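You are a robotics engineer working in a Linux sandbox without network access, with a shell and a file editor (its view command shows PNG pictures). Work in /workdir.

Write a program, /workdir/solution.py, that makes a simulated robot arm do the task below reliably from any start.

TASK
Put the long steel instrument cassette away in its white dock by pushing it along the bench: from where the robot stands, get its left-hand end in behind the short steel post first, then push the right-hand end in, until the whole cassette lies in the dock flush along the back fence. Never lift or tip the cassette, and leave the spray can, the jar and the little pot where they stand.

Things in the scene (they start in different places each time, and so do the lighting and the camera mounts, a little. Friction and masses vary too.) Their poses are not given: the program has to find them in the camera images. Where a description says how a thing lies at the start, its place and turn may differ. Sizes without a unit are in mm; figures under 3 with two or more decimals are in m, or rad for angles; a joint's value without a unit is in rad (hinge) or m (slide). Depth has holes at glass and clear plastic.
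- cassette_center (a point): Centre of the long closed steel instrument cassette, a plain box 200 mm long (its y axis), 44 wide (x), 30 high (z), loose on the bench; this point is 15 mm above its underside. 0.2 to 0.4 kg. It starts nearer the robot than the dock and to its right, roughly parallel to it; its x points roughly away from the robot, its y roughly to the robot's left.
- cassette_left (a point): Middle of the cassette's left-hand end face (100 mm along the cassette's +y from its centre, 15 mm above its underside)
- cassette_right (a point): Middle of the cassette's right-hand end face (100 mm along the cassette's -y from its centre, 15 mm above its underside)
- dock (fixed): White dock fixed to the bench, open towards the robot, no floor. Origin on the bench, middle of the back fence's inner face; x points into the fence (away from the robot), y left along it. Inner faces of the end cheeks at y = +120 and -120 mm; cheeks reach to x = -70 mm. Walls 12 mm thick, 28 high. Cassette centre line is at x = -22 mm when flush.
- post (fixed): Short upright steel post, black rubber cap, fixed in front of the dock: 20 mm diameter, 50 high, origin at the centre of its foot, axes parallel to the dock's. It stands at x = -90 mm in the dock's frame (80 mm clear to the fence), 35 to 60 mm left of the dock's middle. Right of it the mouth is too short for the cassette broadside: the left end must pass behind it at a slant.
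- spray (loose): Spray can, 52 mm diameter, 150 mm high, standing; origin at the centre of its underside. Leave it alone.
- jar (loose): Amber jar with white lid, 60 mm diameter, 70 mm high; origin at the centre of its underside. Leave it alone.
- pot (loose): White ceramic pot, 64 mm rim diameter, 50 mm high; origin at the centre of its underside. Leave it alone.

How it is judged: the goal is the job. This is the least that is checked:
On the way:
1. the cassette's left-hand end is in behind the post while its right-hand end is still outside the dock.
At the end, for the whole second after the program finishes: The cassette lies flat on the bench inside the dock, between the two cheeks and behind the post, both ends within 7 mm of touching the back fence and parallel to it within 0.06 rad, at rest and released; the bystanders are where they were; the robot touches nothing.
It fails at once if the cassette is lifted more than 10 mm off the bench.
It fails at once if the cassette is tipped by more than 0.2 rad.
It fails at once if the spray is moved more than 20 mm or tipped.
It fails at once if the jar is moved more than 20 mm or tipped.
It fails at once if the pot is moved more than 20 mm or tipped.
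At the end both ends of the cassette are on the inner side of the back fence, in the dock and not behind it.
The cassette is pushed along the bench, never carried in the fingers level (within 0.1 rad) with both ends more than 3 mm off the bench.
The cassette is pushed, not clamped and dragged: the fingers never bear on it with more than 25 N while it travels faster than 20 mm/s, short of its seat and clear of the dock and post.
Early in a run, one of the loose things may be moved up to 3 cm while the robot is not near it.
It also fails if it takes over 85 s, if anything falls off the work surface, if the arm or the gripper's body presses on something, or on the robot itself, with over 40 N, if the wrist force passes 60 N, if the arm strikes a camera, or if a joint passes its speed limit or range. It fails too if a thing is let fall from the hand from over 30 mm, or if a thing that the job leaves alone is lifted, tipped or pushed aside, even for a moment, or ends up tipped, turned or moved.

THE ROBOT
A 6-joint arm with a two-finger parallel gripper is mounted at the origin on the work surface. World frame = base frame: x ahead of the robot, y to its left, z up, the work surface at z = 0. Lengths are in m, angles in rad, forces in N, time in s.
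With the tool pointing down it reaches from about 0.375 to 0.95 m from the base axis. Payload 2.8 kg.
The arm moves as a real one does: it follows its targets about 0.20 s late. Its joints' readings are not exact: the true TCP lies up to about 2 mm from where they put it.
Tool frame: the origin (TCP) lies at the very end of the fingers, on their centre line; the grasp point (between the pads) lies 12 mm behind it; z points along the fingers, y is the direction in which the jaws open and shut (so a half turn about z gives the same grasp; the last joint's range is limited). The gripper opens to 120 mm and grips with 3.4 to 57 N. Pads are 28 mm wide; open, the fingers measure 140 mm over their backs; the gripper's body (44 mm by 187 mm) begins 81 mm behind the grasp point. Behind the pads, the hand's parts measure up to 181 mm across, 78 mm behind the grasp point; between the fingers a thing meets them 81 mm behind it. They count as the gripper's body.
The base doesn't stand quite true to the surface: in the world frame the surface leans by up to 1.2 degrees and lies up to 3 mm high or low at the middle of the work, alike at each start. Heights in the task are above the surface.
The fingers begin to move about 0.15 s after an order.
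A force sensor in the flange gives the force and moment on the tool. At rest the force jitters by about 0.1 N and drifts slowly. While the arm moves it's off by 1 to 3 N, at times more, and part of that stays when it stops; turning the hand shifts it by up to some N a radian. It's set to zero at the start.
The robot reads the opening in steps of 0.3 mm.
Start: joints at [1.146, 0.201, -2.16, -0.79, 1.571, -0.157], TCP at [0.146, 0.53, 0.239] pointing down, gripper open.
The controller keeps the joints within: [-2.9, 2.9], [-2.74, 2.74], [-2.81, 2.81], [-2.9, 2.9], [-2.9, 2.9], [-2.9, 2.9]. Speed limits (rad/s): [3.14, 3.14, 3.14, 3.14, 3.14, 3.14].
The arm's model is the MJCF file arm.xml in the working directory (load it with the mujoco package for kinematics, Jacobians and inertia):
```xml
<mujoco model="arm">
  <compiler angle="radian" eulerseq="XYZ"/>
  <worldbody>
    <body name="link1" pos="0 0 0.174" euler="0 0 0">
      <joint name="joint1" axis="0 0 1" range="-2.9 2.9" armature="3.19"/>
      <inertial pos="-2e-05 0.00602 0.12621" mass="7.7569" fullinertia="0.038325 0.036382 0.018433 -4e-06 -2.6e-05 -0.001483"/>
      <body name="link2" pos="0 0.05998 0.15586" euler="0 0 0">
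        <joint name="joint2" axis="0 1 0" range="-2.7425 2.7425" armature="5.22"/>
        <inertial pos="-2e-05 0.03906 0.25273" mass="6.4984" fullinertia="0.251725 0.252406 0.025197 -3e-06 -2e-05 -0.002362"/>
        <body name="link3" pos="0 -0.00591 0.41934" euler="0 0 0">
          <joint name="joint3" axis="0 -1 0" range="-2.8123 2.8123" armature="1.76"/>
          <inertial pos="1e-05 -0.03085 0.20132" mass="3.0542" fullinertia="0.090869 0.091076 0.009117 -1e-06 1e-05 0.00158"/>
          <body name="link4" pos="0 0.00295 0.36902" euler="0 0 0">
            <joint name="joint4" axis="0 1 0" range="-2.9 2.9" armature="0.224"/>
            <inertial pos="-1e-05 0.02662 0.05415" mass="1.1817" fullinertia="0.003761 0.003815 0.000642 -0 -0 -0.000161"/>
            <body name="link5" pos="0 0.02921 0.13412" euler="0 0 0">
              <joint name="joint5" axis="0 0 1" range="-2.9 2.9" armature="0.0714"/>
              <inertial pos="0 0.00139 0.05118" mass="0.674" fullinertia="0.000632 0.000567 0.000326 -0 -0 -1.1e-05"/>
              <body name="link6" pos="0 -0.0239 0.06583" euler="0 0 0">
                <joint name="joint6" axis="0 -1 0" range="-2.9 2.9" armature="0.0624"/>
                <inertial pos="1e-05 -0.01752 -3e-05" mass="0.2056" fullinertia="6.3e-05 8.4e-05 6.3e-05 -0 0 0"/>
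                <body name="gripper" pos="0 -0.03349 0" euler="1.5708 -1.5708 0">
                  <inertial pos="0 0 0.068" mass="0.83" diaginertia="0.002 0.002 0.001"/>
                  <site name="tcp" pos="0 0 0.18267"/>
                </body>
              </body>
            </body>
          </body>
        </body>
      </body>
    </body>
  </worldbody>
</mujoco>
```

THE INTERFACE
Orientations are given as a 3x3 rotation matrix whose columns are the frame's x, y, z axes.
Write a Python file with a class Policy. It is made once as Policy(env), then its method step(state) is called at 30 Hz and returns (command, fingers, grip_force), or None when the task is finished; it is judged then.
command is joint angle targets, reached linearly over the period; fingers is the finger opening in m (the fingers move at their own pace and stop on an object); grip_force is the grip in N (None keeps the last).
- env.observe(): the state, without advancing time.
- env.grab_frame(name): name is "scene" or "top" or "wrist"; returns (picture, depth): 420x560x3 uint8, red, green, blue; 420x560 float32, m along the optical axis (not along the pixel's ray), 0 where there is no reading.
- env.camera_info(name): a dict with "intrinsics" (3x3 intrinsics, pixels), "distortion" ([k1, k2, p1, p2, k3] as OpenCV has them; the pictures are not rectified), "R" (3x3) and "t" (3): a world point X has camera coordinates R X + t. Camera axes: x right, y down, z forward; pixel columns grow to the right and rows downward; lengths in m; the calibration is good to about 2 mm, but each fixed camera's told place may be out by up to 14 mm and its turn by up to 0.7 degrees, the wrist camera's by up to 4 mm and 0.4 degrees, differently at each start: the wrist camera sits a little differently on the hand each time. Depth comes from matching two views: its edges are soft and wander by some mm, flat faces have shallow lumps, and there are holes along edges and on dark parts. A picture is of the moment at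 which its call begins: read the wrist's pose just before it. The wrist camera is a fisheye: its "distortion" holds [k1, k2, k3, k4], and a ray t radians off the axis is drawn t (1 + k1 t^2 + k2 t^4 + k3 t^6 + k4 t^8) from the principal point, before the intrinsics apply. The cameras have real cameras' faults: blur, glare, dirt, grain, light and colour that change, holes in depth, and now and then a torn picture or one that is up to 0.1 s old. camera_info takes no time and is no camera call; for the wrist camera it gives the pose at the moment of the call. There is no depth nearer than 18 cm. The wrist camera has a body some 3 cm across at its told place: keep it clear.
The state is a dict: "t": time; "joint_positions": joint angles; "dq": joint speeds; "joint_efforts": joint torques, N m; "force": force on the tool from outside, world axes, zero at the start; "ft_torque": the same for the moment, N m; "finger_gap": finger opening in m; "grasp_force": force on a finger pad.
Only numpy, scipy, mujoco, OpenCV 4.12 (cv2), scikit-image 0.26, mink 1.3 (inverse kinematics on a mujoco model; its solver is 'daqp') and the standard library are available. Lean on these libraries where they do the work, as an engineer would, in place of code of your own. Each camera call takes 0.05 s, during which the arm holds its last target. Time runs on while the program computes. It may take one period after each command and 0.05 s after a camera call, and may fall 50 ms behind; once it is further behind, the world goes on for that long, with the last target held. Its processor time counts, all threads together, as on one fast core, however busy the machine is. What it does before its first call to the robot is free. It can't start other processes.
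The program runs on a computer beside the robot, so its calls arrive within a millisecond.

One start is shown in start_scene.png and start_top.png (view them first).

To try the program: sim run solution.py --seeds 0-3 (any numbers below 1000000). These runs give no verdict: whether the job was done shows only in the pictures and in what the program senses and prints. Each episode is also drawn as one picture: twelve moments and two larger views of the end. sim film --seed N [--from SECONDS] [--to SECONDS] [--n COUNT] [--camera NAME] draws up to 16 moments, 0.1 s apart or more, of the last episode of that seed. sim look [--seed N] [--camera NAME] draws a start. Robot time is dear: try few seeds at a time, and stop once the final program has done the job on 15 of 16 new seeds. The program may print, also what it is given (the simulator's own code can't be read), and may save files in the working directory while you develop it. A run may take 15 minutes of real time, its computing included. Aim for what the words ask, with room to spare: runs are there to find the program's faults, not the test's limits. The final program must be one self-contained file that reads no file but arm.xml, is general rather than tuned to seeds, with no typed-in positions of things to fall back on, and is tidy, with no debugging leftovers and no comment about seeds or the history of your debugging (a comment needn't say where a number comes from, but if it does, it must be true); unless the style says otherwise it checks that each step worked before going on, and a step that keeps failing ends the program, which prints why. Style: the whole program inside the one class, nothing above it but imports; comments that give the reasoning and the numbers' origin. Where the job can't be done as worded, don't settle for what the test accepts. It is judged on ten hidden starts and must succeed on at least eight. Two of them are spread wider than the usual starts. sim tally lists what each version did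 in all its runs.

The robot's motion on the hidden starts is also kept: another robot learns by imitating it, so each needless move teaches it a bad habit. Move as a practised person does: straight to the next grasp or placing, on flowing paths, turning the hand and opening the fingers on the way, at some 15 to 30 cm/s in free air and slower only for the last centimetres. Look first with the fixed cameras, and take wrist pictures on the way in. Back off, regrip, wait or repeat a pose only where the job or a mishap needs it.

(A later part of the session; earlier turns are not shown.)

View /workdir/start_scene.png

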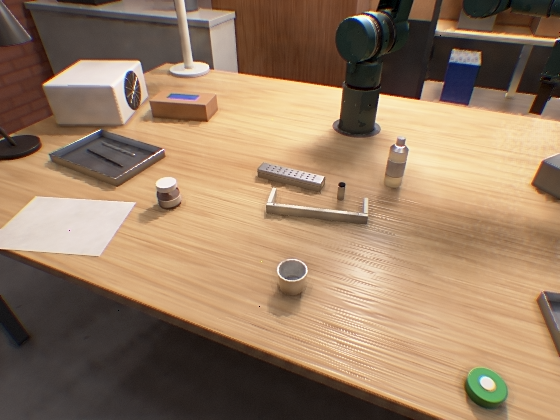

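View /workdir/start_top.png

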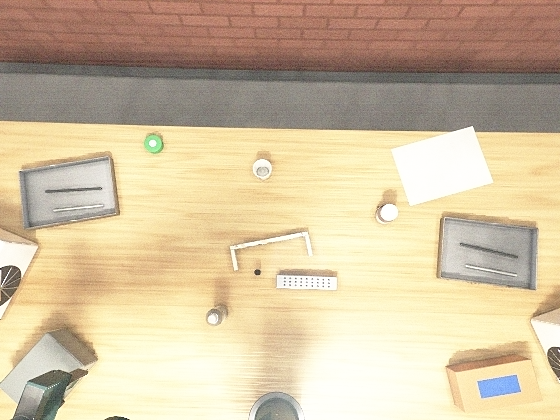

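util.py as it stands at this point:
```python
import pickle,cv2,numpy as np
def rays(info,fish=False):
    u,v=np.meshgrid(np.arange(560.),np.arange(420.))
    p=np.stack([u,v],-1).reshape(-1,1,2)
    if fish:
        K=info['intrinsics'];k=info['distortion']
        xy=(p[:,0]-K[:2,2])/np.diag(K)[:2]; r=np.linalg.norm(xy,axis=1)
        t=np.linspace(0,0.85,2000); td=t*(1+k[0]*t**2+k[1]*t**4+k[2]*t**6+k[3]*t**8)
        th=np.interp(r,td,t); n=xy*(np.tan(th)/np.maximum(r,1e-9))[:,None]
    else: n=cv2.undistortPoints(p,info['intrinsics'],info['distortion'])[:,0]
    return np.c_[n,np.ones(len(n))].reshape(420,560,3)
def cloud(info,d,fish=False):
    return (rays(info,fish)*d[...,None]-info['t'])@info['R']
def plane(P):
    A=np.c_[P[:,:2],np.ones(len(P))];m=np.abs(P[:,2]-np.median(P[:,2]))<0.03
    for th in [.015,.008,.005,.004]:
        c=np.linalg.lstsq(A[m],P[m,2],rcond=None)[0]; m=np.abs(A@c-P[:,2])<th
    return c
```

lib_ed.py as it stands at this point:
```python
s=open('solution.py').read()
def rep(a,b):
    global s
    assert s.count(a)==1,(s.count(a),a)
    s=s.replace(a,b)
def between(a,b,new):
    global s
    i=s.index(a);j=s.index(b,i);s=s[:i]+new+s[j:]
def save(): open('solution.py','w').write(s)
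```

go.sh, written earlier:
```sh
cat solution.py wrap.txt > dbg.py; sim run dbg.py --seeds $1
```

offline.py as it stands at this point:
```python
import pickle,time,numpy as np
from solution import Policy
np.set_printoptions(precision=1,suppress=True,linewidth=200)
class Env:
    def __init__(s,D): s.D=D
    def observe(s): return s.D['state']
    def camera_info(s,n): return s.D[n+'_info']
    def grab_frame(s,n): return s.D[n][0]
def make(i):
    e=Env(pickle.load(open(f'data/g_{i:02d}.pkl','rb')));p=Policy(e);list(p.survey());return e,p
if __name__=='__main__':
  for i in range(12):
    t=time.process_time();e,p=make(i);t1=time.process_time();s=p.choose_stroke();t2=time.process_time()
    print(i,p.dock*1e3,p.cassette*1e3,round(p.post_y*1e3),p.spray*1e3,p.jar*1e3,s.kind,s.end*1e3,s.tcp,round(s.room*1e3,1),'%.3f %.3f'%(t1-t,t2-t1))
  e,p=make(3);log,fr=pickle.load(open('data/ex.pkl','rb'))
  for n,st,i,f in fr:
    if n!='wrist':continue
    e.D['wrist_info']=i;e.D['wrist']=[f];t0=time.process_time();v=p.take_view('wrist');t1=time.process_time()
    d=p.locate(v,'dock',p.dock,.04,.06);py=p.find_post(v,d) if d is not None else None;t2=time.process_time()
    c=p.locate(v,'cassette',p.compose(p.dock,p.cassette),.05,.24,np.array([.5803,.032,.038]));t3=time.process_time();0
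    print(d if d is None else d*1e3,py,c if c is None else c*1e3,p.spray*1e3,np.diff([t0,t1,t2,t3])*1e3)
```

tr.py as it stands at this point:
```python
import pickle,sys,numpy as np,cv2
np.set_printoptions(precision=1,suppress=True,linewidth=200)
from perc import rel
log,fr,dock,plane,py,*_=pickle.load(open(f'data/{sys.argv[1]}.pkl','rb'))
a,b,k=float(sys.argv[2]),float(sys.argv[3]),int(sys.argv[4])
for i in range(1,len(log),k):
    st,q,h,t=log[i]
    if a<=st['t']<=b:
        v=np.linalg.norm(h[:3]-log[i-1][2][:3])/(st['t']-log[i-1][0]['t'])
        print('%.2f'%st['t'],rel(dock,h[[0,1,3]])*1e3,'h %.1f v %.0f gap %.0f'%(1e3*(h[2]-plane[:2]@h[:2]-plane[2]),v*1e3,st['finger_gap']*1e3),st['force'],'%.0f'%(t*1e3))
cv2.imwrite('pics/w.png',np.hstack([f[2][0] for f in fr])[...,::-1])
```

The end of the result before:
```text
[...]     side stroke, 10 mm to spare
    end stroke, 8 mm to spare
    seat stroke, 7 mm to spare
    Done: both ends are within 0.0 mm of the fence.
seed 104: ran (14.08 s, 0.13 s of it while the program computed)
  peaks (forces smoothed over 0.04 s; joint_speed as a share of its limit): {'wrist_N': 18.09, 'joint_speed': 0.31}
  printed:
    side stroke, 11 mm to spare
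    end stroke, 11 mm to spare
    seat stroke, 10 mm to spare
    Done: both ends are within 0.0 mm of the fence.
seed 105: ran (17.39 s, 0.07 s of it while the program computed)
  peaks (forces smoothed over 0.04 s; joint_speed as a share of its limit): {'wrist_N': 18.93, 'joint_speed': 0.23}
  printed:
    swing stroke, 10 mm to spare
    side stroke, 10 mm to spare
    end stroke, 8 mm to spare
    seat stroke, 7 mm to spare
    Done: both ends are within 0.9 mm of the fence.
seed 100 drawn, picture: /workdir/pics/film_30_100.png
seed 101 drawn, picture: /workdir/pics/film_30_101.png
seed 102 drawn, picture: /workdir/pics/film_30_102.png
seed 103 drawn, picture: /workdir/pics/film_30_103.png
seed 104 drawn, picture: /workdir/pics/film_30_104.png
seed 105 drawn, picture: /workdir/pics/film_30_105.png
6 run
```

```bash
cd /workdir; cat > mont.py <<'E'
import sys,glob,cv2,numpy as np
rows=[]
for s in sys.argv[1:]:
    im=cv2.imread(sorted(glob.glob(f'pics/film_*_{s}.png'))[-1])
    t=lambda k:cv2.resize(im[k//4*225:k//4*225+225,k%4*300:k%4*300+300][40:190,50:270],(440,300))
    r=np.hstack([t(0),t(7),t(11),cv2.resize(im[675:,:600],(400,300))]);cv2.putText(r,s,(5,25),0,.8,(0,255,255),2);rows.append(r)
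cv2.imwrite('pics/m.png',np.vstack(rows))
E
python3 mont.py 100 101 102 103 104 105
```

View /workdir/pics/m.png

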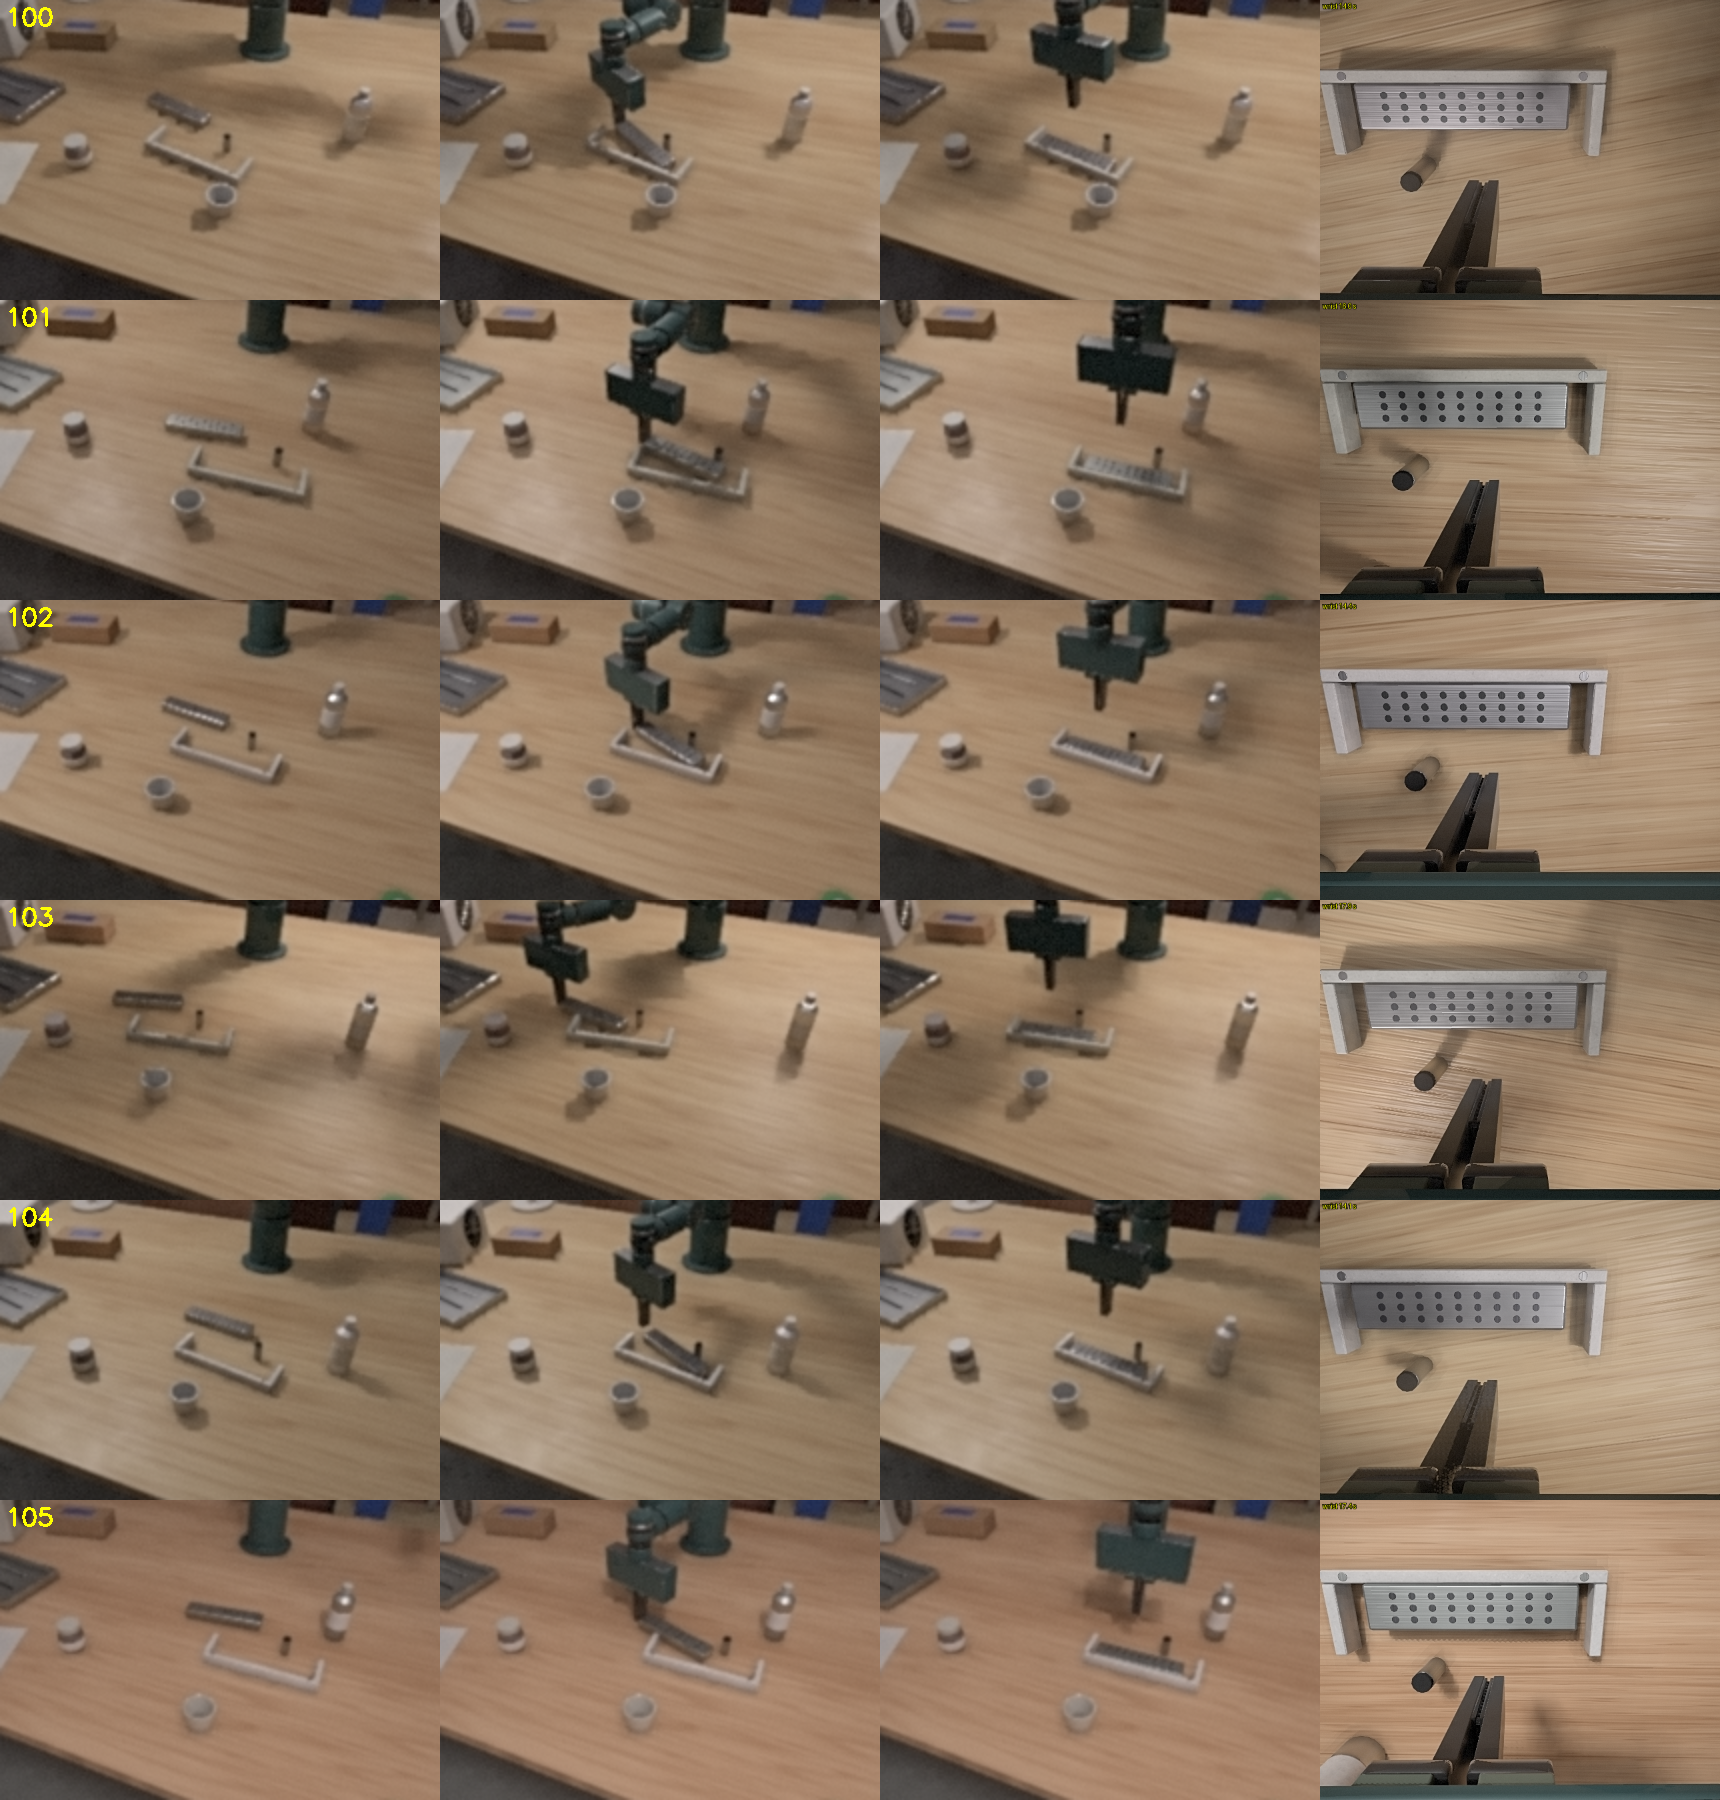

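```bash
cd /workdir; sim run solution.py --seeds 106-110 | grep -v drawn; sim run solution.py --seeds 111-115 | grep -v drawn; python3 mont.py 106 107 108 109 110; mv pics/m.png pics/m1.png; python3 mont.py 111 112 113 114 115
```

View /workdir/pics/m1.png

View /workdir/pics/m.png

```text
seed 106: ran (14.69 s, 0.16 s of it while the program computed)
  peaks (forces smoothed over 0.04 s; joint_speed as a share of its limit): {'wrist_N': 14.82, 'joint_speed': 0.24}
  printed:
    side stroke, 10 mm to spare
    end stroke, 8 mm to spare
    seat stroke, 8 mm to spare
    Done: both ends are within 0.0 mm of the fence.
seed 107: ran (13.82 s, 0.17 s of it while the program computed)
  peaks (forces smoothed over 0.04 s; joint_speed as a share of its limit): {'wrist_N': 20.22, 'joint_speed': 0.28}
  printed:
    side stroke, 10 mm to spare
    end stroke, 8 mm to spare
    seat stroke, 10 mm to spare
    Done: both ends are within 1.3 mm of the fence.
seed 108: ran (14.36 s, 0.11 s of it while the program computed)
  peaks (forces smoothed over 0.04 s; joint_speed as a share of its limit): {'wrist_N': 20.78, 'joint_speed': 0.23}
  printed:
    side stroke, 8 mm to spare
    end stroke, 9 mm to spare
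    seat stroke, 11 mm to spare
    Done: both ends are within 0.0 mm of the fence.
seed 109: ran (13.47 s, 0.12 s of it while the program computed)
  peaks (forces smoothed over 0.04 s; joint_speed as a share of its limit): {'wrist_N': 14.81, 'joint_speed': 0.34}
  printed:
    side stroke, 10 mm to spare
    end stroke, 6 mm to spare
    seat stroke, 6 mm to spare
    Done: both ends are within 0.8 mm of the fence.
seed 110: ran (14.77 s, 0.14 s of it while the program computed)
  peaks (forces smoothed over 0.04 s; joint_speed as a share of its limit): {'wrist_N': 22.94, 'joint_speed': 0.25}
  printed:
    side stroke, 16 mm to spare
    end stroke, 15 mm to spare
    seat stroke, 11 mm to spare
    Done: both ends are within 0.8 mm of the fence.
5 run
seed 111: ran (17.98 s, 0.07 s of it while the program computed)
  peaks (forces smoothed over 0.04 s; joint_speed as a share of its limit): {'wrist_N': 21.22, 'joint_speed': 0.22}
  printed:
    swing stroke, 10 mm to spare
    side stroke, 10 mm to spare
    end stroke, 10 mm to spare
    seat stroke, 7 mm to spare
    Done: both ends are within 0.6 mm of the fence.
seed 112: ran (17.3 s, 0.1 s of it while the program computed)
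  peaks (forces smoothed over 0.04 s; joint_speed as a share of its limit): {'wrist_N': 15.92, 'joint_speed': 0.24}
  printed:
    swing stroke, 12 mm to spare
    side stroke, 12 mm to spare
    end stroke, 12 mm to spare
    seat stroke, 10 mm to spare
    Done: both ends are within 0.4 mm of the fence.
seed 113: ran (13.79 s, 0.07 s of it while the program computed)
  peaks (forces smoothed over 0.04 s; joint_speed as a share of its limit): {'wrist_N': 11.87, 'joint_speed': 0.26}
  printed:
    side stroke, 13 mm to spare
    end stroke, 11 mm to spare
    seat stroke, 15 mm to spare
    Done: both ends are within 0.2 mm of the fence.
seed 114: ran (14.15 s, 0.05 s of it while the program computed)
  peaks (forces smoothed over 0.04 s; joint_speed as a share of its limit): {'wrist_N': 17.44, 'joint_speed': 0.28}
  printed:
    side stroke, 14 mm to spare
    end stroke, 14 mm to spare
    seat stroke, 13 mm to spare
    Done: both ends are within 0.2 mm of the fence.
seed 115: ran (14.17 s, 0.07 s of it while the program computed)
  peaks (forces smoothed over 0.04 s; joint_speed as a share of its limit): {'wrist_N': 14.83, 'joint_speed': 0.19}
  printed:
    side stroke, 10 mm to spare
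    end stroke, 5 mm to spare
    seat stroke, 11 mm to spare
    Done: both ends are within 1.1 mm of the fence.
5 run
```

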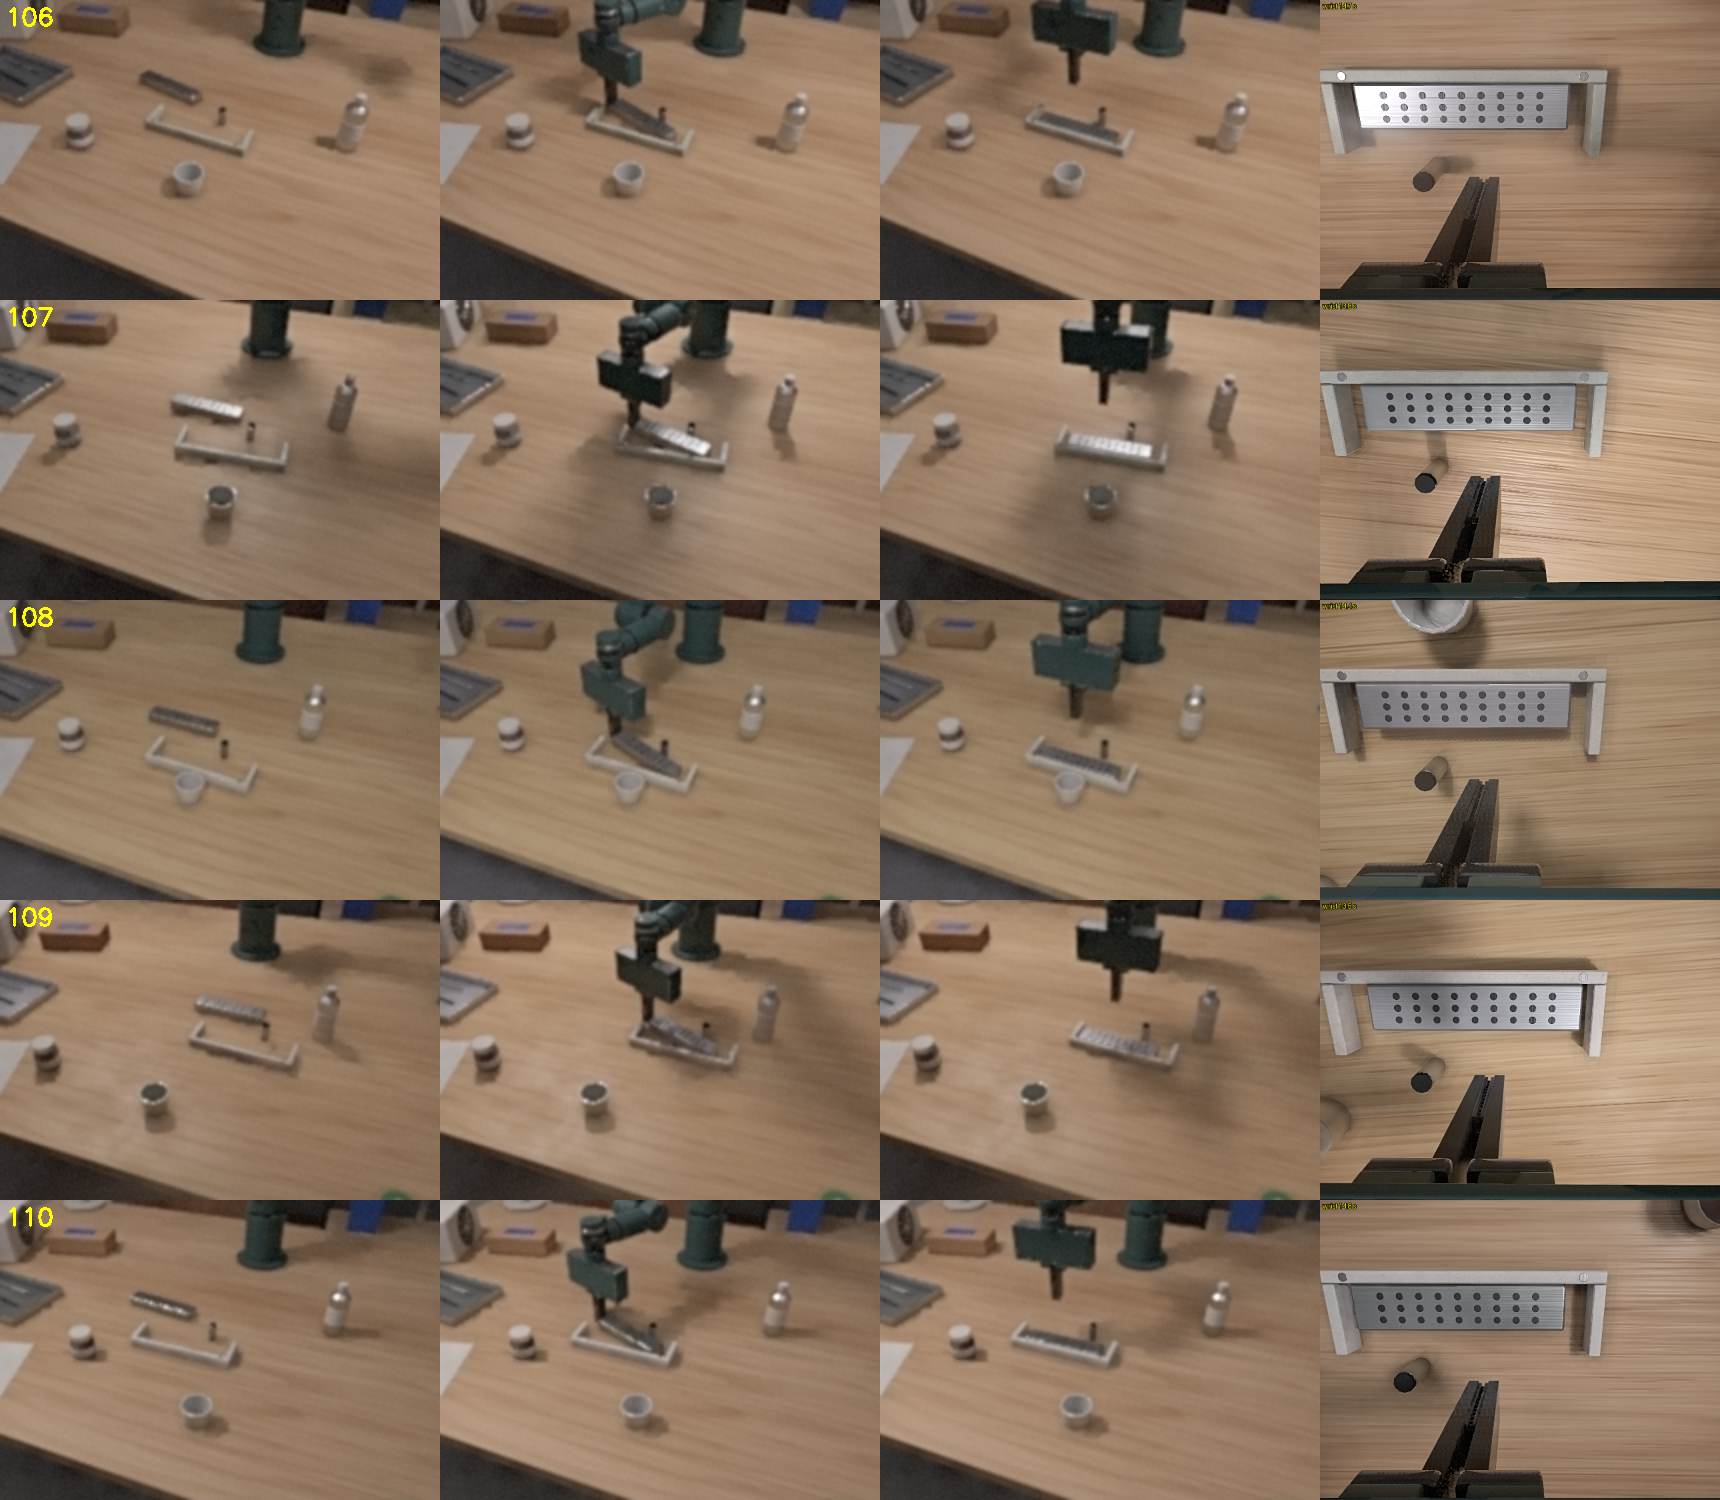

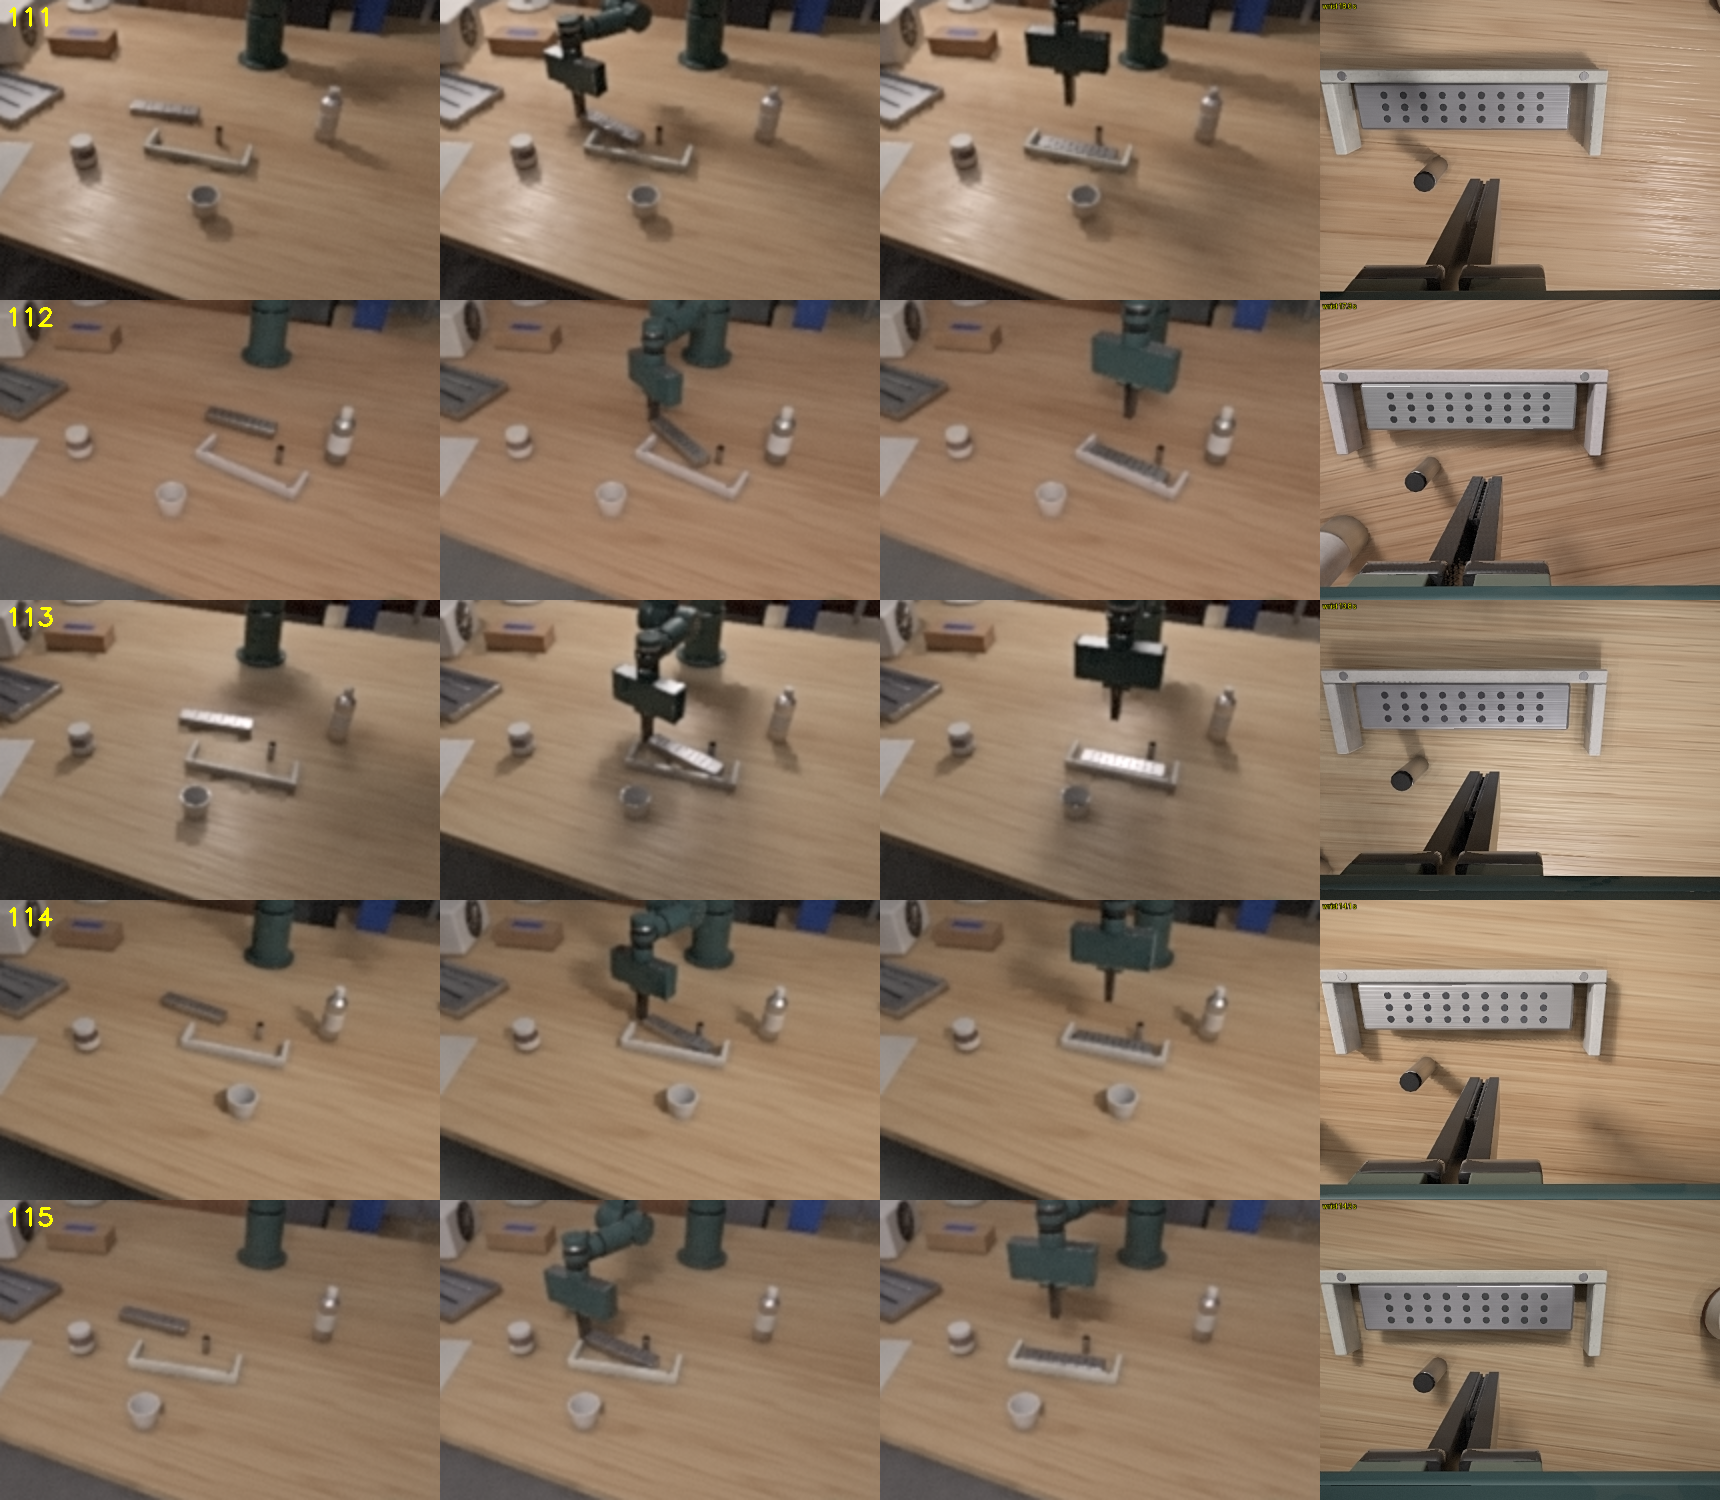

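```bash
cd /workdir; OPENBLAS_NUM_THREADS=1 python3 - <<'E'
from offline import *
import glob
e,p=make(3);n=bad=0;worst=0
for f in sorted(glob.glob('data/r_*.pkl')):
    R=pickle.load(open(f,'rb'))
    if len(R)<6: continue
    p.dock,p.post_y=R[2],R[4];w=[s for s in R[5] if s[1]=='wrist']
    k=next(i for i in range(len(w)) if w[i+1][0]-w[i][0]>1)
    for s in w[k-1:k+1]:
        e.D['wrist_info']=s[2];e.D['wrist']=[(None,s[3])];v=p.take_view('wrist')
        ref=p.locate(v,'cassette',p.compose(p.dock,np.array([-.16,-.12,0])),.08,.3,p.dock);ref=p.locate(v,'cassette',ref,.05,.24,p.dock)
        for a in np.arange(8)*np.pi/4:
            g=p.locate(v,'cassette',ref+[.03*np.cos(a),.03*np.sin(a),.1*np.cos(3*a)],.05,.24,p.dock);n+=1
            d=1 if g is None else p.apart(g,ref);worst=max(worst,d);bad+=d>.003
print(n,bad,worst)
E
sed -n 260,470p solution.py; sim tally | tail -20
```

```text
80 6 0.030579191898953806
                self.hold(hand + np.r_[0.001 * away, 0.0, 0.0])
                landed = hand[2] - self.bench_z(hand) < self.PUSH_H + 0.008
                touching = self.compose(self.relative(self.dock, hand[[0, 1, 3]]), -contact)
                self.cassette = touching if landed else stroke.start
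                break
        self.stroke = None if stroke.kind == "seat" else self.choose_stroke(guess=True)
        return away

    # ------------------------------------------------------------------ planning

    def choose_stroke(self, guess=False):
        """The next stroke for the cassette as it lies, or None once it is seated.

        With guess, the pose is only expected, so finding no stroke is not yet a failure.
        """
        pose = self.cassette
        if self.fence_gap() < self.SEATED_GAP and abs(pose[1]) < 0.025:
            return None
        seat = self.plan_seat(pose)
        if seat.room > 0:
            return seat
        end = self.plan_end(pose)
        if end.room > 0.002:
            return end
        # 7 mm covers the wrist camera's error. A plan once begun is kept down to
        # 4 mm, so that measuring noise does not make the hand change its mind.
        begun = guess or (self.stroke is not None and self.stroke.kind == "side")
        lanes = self.lanes()
        side = self.plan_side(pose, *lanes)
        if side.room > (0.004 if begun else 0.007):
            return side
        best = max([end, side, self.plan_opening(pose, lanes)], key=lambda stroke: stroke.room)
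        if best.room < 0 and not guess:
            raise RuntimeError("no push has room to bring the cassette into the dock")
        return best

    def fence_gap(self):
        """The gap to the fence at the cassette's farther-out end."""
        x, _, yaw = self.cassette
        return -x - self.CASSETTE_HALF[0] + self.CASSETTE_HALF[1] * abs(yaw)

    def plan_seat(self, pose):
        left_end = self.compose(pose, np.array([0.0, self.CASSETTE_HALF[1], 0.0]))
        behind_post = left_end[0] > self.POST_X and left_end[1] > self.post_y
        home = self.home(pose)
        room = self.room(pose, home, "seat") if behind_post else -1.0
        return self.Stroke("seat", pose, home, self.GRIPS["seat"][0], room)

    def plan_end(self, pose):
        """Along the cassette's length, steering by as little as a 28 mm flat can hold."""
        steer = np.linspace(-0.06, 0.06, 7)
        starts = np.tile(pose, (len(steer), 1))
        ends = self.lane_end(starts, steer)
        room = np.minimum(self.room(starts, ends, "end"), self.room(ends, self.home(ends), "seat"))
        room[ends[:, 1] < max(pose[1] + 0.005, -0.025)] = -1.0
        best = np.argmax(np.minimum(room, 0.010) - 0.02 * abs(steer))
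        return self.Stroke("end", pose, ends[best], self.GRIPS["end"][0], room[best])

    def plan_side(self, pose, lanes, lane_room):
        """To the place in a lane that leaves most room for this and the later strokes."""
        line, slip = self.line_of_push(pose, lanes)
        best = self.Stroke("side", pose, pose, self.GRIPS["side"][0], -1.0)
        # The hand moves right along the face only if that clearly helps (the spray can).
        for hand_y in (0.020, 0.0, -0.020):
            # The cassette keeps to both fingers while the force passes between them
            # (they are 65 mm to either side; 15 mm are kept spare) and does not slip.
            steady = ((abs(line - hand_y) < 0.050) & (slip < 0.35)).all(axis=1)
            if not steady.any():
                continue
            ends, tcp = lanes[steady], (self.GRIPS["side"][0][0], hand_y)
            room = np.minimum(self.room(pose, ends, "side", tcp), lane_room[steady])
            pick = np.argmax(np.minimum(room, 0.014) - 0.006 * slip[steady].max(axis=1))
            if room[pick] > best.room + 0.002:
                best = self.Stroke("side", pose, ends[pick], tcp, room[pick])
            if best.room > 0.009:
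                break
        return best

    def plan_opening(self, pose, lanes):
        """The shortest swing or shift after which a side stroke has good room."""
        half = np.array([0.0, self.CASSETTE_HALF[1], 0.0])
        options = []
        for size in (0.025, 0.040, 0.060, 0.080):
            # Pushed near one end, a box turns about its other end.
            turned = self.compose(pose, half - [0, 0, size / (2 * half[1])])
            for kind, end in (("swing", self.compose(turned, -half)),
                              ("shift", self.compose(pose, np.array([0.0, -size, 0.0])))):
                room = min(self.room(pose, end, kind), self.plan_side(end, *lanes).room)
                options.append(self.Stroke(kind, pose, end, self.GRIPS[kind][0], room))
                if room > 0.009:
                    return options[-1]
        best = max(options, key=lambda stroke: stroke.room)
        if best.room < 0.004 and pose[1] + half[1] > self.post_y - 0.025:
            # With the left end before the post it may take both: first away from the post.
            end = self.compose(pose, np.array([0.0, -0.040, 0.0]))
            return self.Stroke("shift", pose, end, self.GRIPS["shift"][0], self.room(pose, end, "shift"))
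        return best

    def lanes(self):
        """Slanted poses from which an end and a seat stroke get home, with their room."""
        # Under 15 degrees the lane is no wider than the cassette; over 28 the cassette
        # meets the fence before its right end is past the cheek.
        slant, across, along = (grid.ravel() for grid in np.meshgrid(
            np.radians(np.arange(15, 29, 1.5)),
            np.arange(-0.072, -0.035, 0.003), np.arange(-0.23, -0.09, 0.008)))
        poses = np.c_[self.turn(np.c_[across, along], -slant), -slant]
        ends = self.lane_end(poses, 0.0)
        room = np.minimum(self.room(poses, ends, "end"), self.room(ends, self.home(ends), "seat"))
        keep = (room > 0.002) & (ends[:, 1] > -0.020)
        return poses[keep], room[keep]

    def lane_end(self, poses, steer):
        """Where an end stroke stops: 4 mm from the fence, or level with the dock's middle."""
        yaw = poses[:, 2] + steer
        heading = self.turn(np.array([0.0, 1.0]), poses[:, 2] + steer / 2)
        corner_x = poses[:, 0] + self.turn(self.CASSETTE_HALF, yaw)[:, 0]
        travel = np.minimum((-0.004 - corner_x) / np.maximum(heading[:, 0], 1e-3),
                            -poses[:, 1] / heading[:, 1])
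        return np.c_[poses[:, :2] + travel[:, None] * heading, yaw]

    def home(self, poses):
        """The flush pose that a seat stroke leads to, well clear of both cheeks."""
        home = np.zeros_like(poses)
        home[..., 0] = -self.CASSETTE_HALF[0]
        home[..., 1] = np.clip(poses[..., 1] + 0.005, -0.008, 0.008)
        return home

    def line_of_push(self, start, ends):
        """Where on the near face the force must act for each motion, and its slant.

        The bench's friction is put at the four corners, where it resists turning most.
        """
        move = ends - start
        yaw = start[2] + move[:, 2:] * [0.0, 0.5, 1.0]
        corners = self.CASSETTE_HALF * [[1, 1], [1, -1], [-1, 1], [-1, -1]]
        slide = (self.turn(move[:, None, :2], -yaw)[:, :, None]
                 + move[:, 2, None, None, None] * corners[:, ::-1] * [-1, 1])
        slide /= np.linalg.norm(slide, axis=-1, keepdims=True) + 1e-9
        moment = (corners[:, 0] * slide[..., 1] - corners[:, 1] * slide[..., 0]).sum(axis=-1)
        ahead, sideways = np.maximum(slide[..., 0].sum(axis=-1), 1e-6), slide[..., 1].sum(axis=-1)
        return -(moment + self.CASSETTE_HALF[0] * sideways) / ahead, abs(sideways) / ahead

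    def room(self, start, end, kind, tcp=None):
        """The least gap that cassette and hand keep to the obstacles during a stroke."""
        usual_tcp, direction, gap = self.GRIPS[kind]
        share = np.linspace(0, 1, 9)[:, None]
        poses = start[..., None, :] * (1 - share) + end[..., None, :] * share
        outer = self.CHEEK_Y + self.WALL
        obstacles = np.array([[self.POST_X, self.post_y], [self.CHEEK_TIP_X, -self.CHEEK_Y],
                              [self.CHEEK_TIP_X, -outer], [self.CHEEK_TIP_X / 2, -outer]])
        radii = np.array([self.POST_RADIUS, 0, 0, 0])
        local = self.turn(obstacles - poses[..., None, :2], -poses[..., None, 2])
        room = (self.box_distance(local, self.CASSETTE_HALF) - radii).min(axis=-1)
        reach_left = (poses[..., 1] + self.CASSETTE_HALF[1] * np.cos(poses[..., 2])
                      + self.CASSETTE_HALF[0] * abs(np.sin(poses[..., 2])))
        room = np.minimum(room, self.CHEEK_Y - reach_left)

        # The hand begins the stroke at its landing place.
        hand = np.array(tcp or usual_tcp) - self.STANDOFF * (share == 0) * direction
        finger = [0, gap / 2 + self.FINGER_HALF[1]]
        to_fingers = self.box_distance(abs(local - hand[:, None]) - finger, self.FINGER_HALF)
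        room = np.minimum(room, (to_fingers - radii).min(axis=-1))
        # Only the can is tall enough to meet the gripper's body. Bystanders' places are
        # known less well and they must not even be brushed, so their gaps count half.
        for place, radius, half in ((self.spray, self.SPRAY_RADIUS, self.BODY_HALF),
                                    (self.jar, self.JAR_RADIUS, self.FINGER_HALF + finger)):
            if place is not None:
                from_hand = self.turn(place - poses[..., :2], -poses[..., 2]) - hand
                room = np.minimum(room, (self.box_distance(from_hand, half) - radius) / 2)
        return room.min(axis=-1)

    # ------------------------------------------------------------------ paths and motion

    def swoop(self):
        """The way in: one curve that passes before the dock, so the wrist camera sees it."""
        start = self.goal.copy()

        def path():
            end = self.hover()
            bend = self.compose(self.dock, np.array([0.02, 0.09, 0.0]))[:2]
            route = []
            for u in np.linspace(0, 1, 21)[1:]:
                xy = (1 - u) ** 2 * start[:2] + 2 * u * (1 - u) * bend + u ** 2 * end[:2]
                z = start[2] + (end[2] - start[2]) * u ** 5
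                yaw = end[3] + (start[3] - end[3]) * (1 - min(u / 0.75, 1)) ** 1.5
                speed = np.interp(u, [0.7, 0.9], [self.AIR_SPEED, self.HOP_SPEED])
                route.append((self.over_spray(np.r_[xy, z, yaw]), speed))
            return route
        return path

    def hop(self, away):
        """From the end of a stroke, off the cassette's face and over to the next one."""
        # The fingers leave the face before they rise, or they would drag its edge up.
        clear = self.goal + np.r_[0.008 * away, 0.0, 0.0]
        up = clear + np.r_[0.004 * away, 0.0, 0.0]
        up[2] = max(up[2], self.bench_z(up) + self.HOP_H - 0.005)
        return lambda: [(clear, 0.07), (up, self.HOP_SPEED), (self.hover(), self.HOP_SPEED)]

    def hover(self):
        """Above the landing place of the next stroke, or above the seated cassette."""
        if self.stroke is None:
            return self.airborne(np.array([-0.07, -0.03, 0.0]), 0.12)
        landing = np.array(self.stroke.tcp) - self.STANDOFF * np.array(self.GRIPS[self.stroke.kind][1])
        return self.airborne(self.compose(self.stroke.start, np.r_[landing, 0.0]), self.HOP_H)

    def airborne(self, pose, height):
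        return self.over_spray(self.waypoint(pose, height))

    def waypoint(self, pose, height):
        """(x, y, z, yaw) in the world for a pose in the dock's frame."""
        world = self.compose(self.dock, pose)
version 1, grab.py: 2 runs, on seeds 0-1; peak wrist force 1 N, highest fall 0 mm, largest shift of a thing to be left alone 0 mm
version 2, grab.py: 10 runs, on seeds 2-11; peak wrist force 1 N, highest fall 0 mm, largest shift of a thing to be left alone 0 mm
version 3, explore.py: 1 runs, on seeds 3; peak wrist force 1 N, highest fall 0 mm, largest shift of a thing to be left alone 0 mm
version 4, dbg.py: 1 runs, on seeds 3; peak wrist force 23 N, highest fall 0 mm, largest shift of a thing to be left alone 0 mm
version 5, dbg.py: 4 runs, on seeds 0,6,10-11; peak wrist force 21 N, highest fall 0 mm, largest shift of a thing to be left alone 0 mm
version 6, dbg.py: 4 runs, on seeds 6,12-14; peak wrist force 23 N, highest fall 0 mm, largest shift of a thing to be left alone 0 mm
version 7, stage.py: 2 runs, on seeds 11-12; peak wrist force 21 N, highest fall 0 mm, largest shift of a thing to be left alone 0 mm
version 8, solution.py as it stands: 16 runs, on seeds 100-115; peak wrist force 24 N, highest fall 0 mm, largest shift of a thing to be left alone 0 mm
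```

```bash
cd /workdir; cat > nudge.py <<'E'
from offline import *
import glob,cv2
e,p=make(3);ims=[]
for f in sorted(glob.glob('data/r_*.pkl')):
    R=pickle.load(open(f,'rb'))
    if len(R)<6: continue
    p.dock,p.post_y=R[2],R[4];w=[s for s in R[5] if s[1]=='wrist']
    k=next(i for i in range(len(w)) if w[i+1][0]-w[i][0]>1)
    e.D['wrist_info']=w[1][2];e.D['wrist']=[(None,w[1][3])];ref=p.locate(p.take_view('wrist'),'cassette',p.compose(p.dock,np.array([-.16,-.12,0])),.08,.3,p.dock)
    for j,s in enumerate(w[:k+1]):
        e.D['wrist_info']=s[2];e.D['wrist']=[(None,s[3])];v=p.take_view('wrist');out=[]
        for a in np.arange(8)*np.pi/4:
            gu=ref+[.03*np.cos(a),.03*np.sin(a),.1*np.cos(3*a)]
            m=p.match(v,'cassette',gu,.05,.24,p.dock);g=p.locate(v,'cassette',gu,.05,.24,p.dock)
            out.append('none' if g is None else '%.0f/%.0f'%(1e3*p.apart(m,ref),1e3*p.apart(g,ref)))
        print(f,j,k,out)
        if j>=k-1:
            h=cloud(s[2],s[3],True)[...,2];im=cv2.applyColorMap(np.clip((h+.01)/.07*255,0,255).astype('u1'),cv2.COLORMAP_TURBO);im[s[3]==0]=0;ims.append(cv2.resize(im,None,fx=.6,fy=.6))
cv2.imwrite('pics/w.png',np.vstack([np.hstack(ims[0::2]),np.hstack(ims[1::2])]))
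E
sed -i '2a from util import cloud' nudge.py; OPENBLAS_NUM_THREADS=1 python3 nudge.py
```

View /workdir/pics/w.png

```text
data/r_595_-60.pkl 0 5 ['3/1', '9/23', '6/1', '7/1', '4/1', '6/1', '2/1', '7/1']
data/r_595_-60.pkl 1 5 ['5/0', '3/0', '6/0', '5/0', '4/0', '3/0', '2/0', '4/0']
data/r_595_-60.pkl 2 5 ['5/1', '4/1', '2/1', '6/1', '6/1', '5/1', '2/1', '3/1']
data/r_595_-60.pkl 3 5 ['3/2', '4/2', '2/2', '3/2', '3/2', '2/2', '2/2', '3/2']
data/r_595_-60.pkl 4 5 ['4/1', '3/1', '4/1', '2/1', '3/1', '2/1', '4/1', '3/1']
data/r_595_-60.pkl 5 5 ['4/1', '5/1', '2/1', '2/1', '3/1', '2/1', '2/1', '5/1']
data/r_597_-94.pkl 0 5 ['5/1', '6/1', '9/1', '9/1', '12/1', '8/1', '9/1', '4/1']
data/r_597_-94.pkl 1 5 ['5/0', '10/0', '10/0', '5/0', '6/0', '3/0', '7/0', '7/0']
data/r_597_-94.pkl 2 5 ['5/1', '6/1', '6/1', '5/1', '6/1', '3/1', '2/1', '4/1']
data/r_597_-94.pkl 3 5 ['5/1', '4/1', '2/1', '3/1', '5/1', '5/1', '2/1', '6/1']
data/r_597_-94.pkl 4 5 ['3/1', '4/1', '2/1', '3/1', '5/1', '2/1', '2/1', '3/1']
data/r_597_-94.pkl 5 5 ['3/1', '4/1', '4/1', '3/1', '3/1', '2/1', '4/1', '3/1']
data/r_625_-4.pkl 0 7 ['3/1', '8/1', '7/1', '5/1', '4/1', '6/1', '6/1', '8/1']
data/r_625_-4.pkl 1 7 ['5/0', '8/0', '8/0', '8/0', '6/0', '7/0', '8/0', '9/0']
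data/r_625_-4.pkl 2 7 ['8/1', '13/1', '15/1', '12/1', '13/1', '14/1', '15/1', '15/1']
data/r_625_-4.pkl 3 7 ['5/1', '4/1', '2/1', '3/1', '5/1', '5/1', '6/1', '6/1']
data/r_625_-4.pkl 4 7 ['4/2', '6/2', '4/2', '2/2', '3/2', '2/2', '4/2', '6/2']
data/r_625_-4.pkl 5 7 ['13/4', '14/21', '16/30', '14/22', '8/4', '12/2', '12/3', '12/3']
data/r_625_-4.pkl 6 7 ['6/1', '3/3', '4/3', '15/3', '3/2', '17/21', '23/24', '3/22']
data/r_625_-4.pkl 7 7 ['8/3', '10/3', '8/3', '8/3', '9/3', '7/3', '8/3', '9/3']
data/r_636_47.pkl 0 6 ['5/1', '5/1', '6/1', '5/1', '6/1', '3/2', '2/1', '4/1']
data/r_636_47.pkl 1 6 ['3/0', '4/0', '2/0', '3/0', '5/0', '2/0', '2/0', '6/0']
data/r_636_47.pkl 2 6 ['5/1', '4/1', '6/1', '3/1', '5/1', '5/1', '6/1', '6/1']
data/r_636_47.pkl 3 6 ['5/1', '3/1', '2/1', '3/1', '5/1', '2/1', '2/1', '6/1']
data/r_636_47.pkl 4 6 ['4/2', '5/2', '2/2', '2/2', '5/2', '2/2', '2/2', '6/2']
data/r_636_47.pkl 5 6 ['5/2', '4/2', '2/2', '2/2', '5/2', '2/2', '2/2', '3/2']
data/r_636_47.pkl 6 6 ['5/3', '4/3', '2/3', '6/3', '6/3', '5/3', '2/3', '6/3']
data/r_694_150.pkl 0 6 ['3/1', '2/1', '2/1', '2/1', '5/1', '2/1', '2/1', '2/1']
data/r_694_150.pkl 1 6 ['5/0', '3/0', '6/0', '6/0', '6/0', '7/0', '6/0', '5/0']
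data/r_694_150.pkl 2 6 ['5/0', '7/0', '6/0', '7/0', '5/0', '5/0', '6/0', '5/0']
data/r_694_150.pkl 3 6 ['4/1', '5/1', '2/1', '3/1', '3/1', '2/1', '2/1', '5/1']
data/r_694_150.pkl 4 6 ['9/3', '6/3', '11/30', '14/21', '12/3', '12/3', '11/4', '7/3']
data/r_694_150.pkl 5 6 ['6/1', '7/1', '4/1', '3/1', '5/1', '5/1', '7/1', '6/1']
data/r_694_150.pkl 6 6 ['5/3', '7/3', '8/3', '6/3', '6/3', '7/3', '8/3', '5/3']
```

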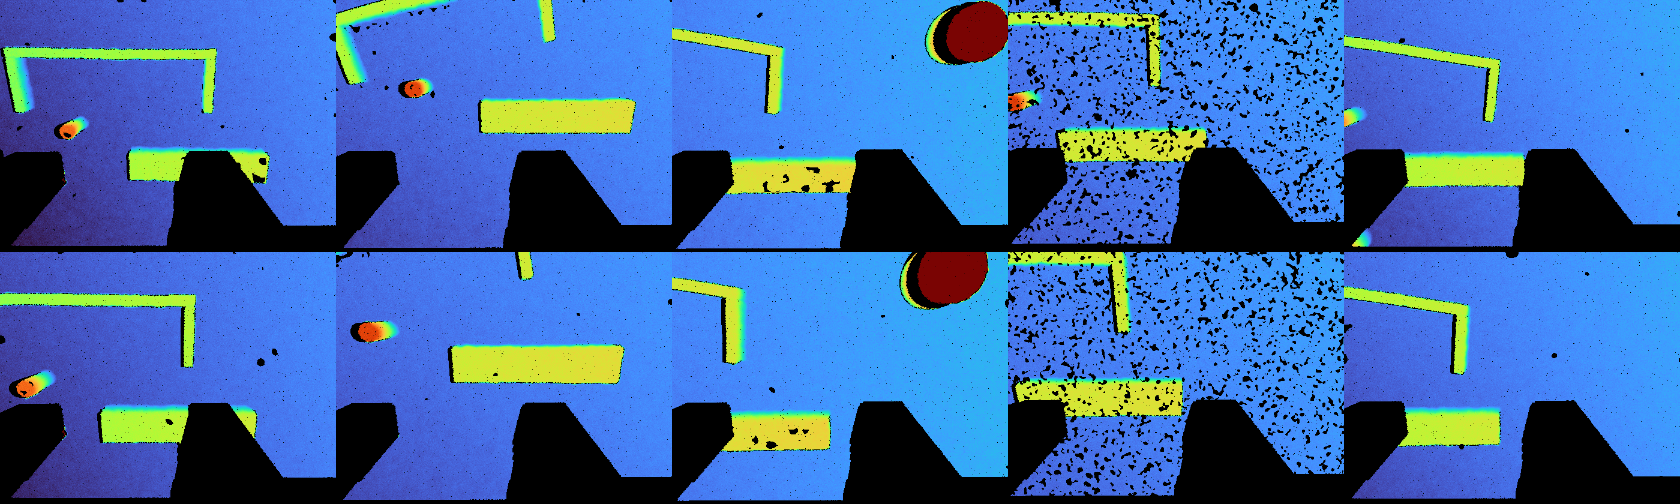

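```bash
cd /workdir; cp solution.py /tmp/tested.py; python3 - <<'E'
from lib_ed import *
rep("# Under 15 degrees the lane is no wider than the cassette; over 28 the cassette\n        # meets the fence before its right end is past the cheek.","# Under 15 degrees the lane is hardly wider than the cassette; beyond about 28 the\n        # cassette meets the fence before its right end is past the cheek.")
rep("steering by as little as a 28 mm flat can hold","steering no more than a 28 mm flat can hold")
save()
import ast
def code(f):
    t=ast.parse(open(f).read())
    for n in ast.walk(t):
        if isinstance(n,(ast.FunctionDef,ast.ClassDef)) and ast.get_docstring(n): n.body=n.body[1:]
    return ast.dump(t)
print('same code:',code('solution.py')==code('/tmp/tested.py'))
E
mkdir -p /tmp/scratch; mv data dbg.py stage.py stage.txt wrap.txt ed.py ed2.py lib_ed.py explore.py grab.py go.sh log mont.py nudge.py offline.py perc.py plan.py sweep.py tr.py util.py /tmp/scratch/; rm -rf __pycache__; ls
```

```text
same code: True
arm.xml
pics
solution.py
start_scene.png
start_top.png
```

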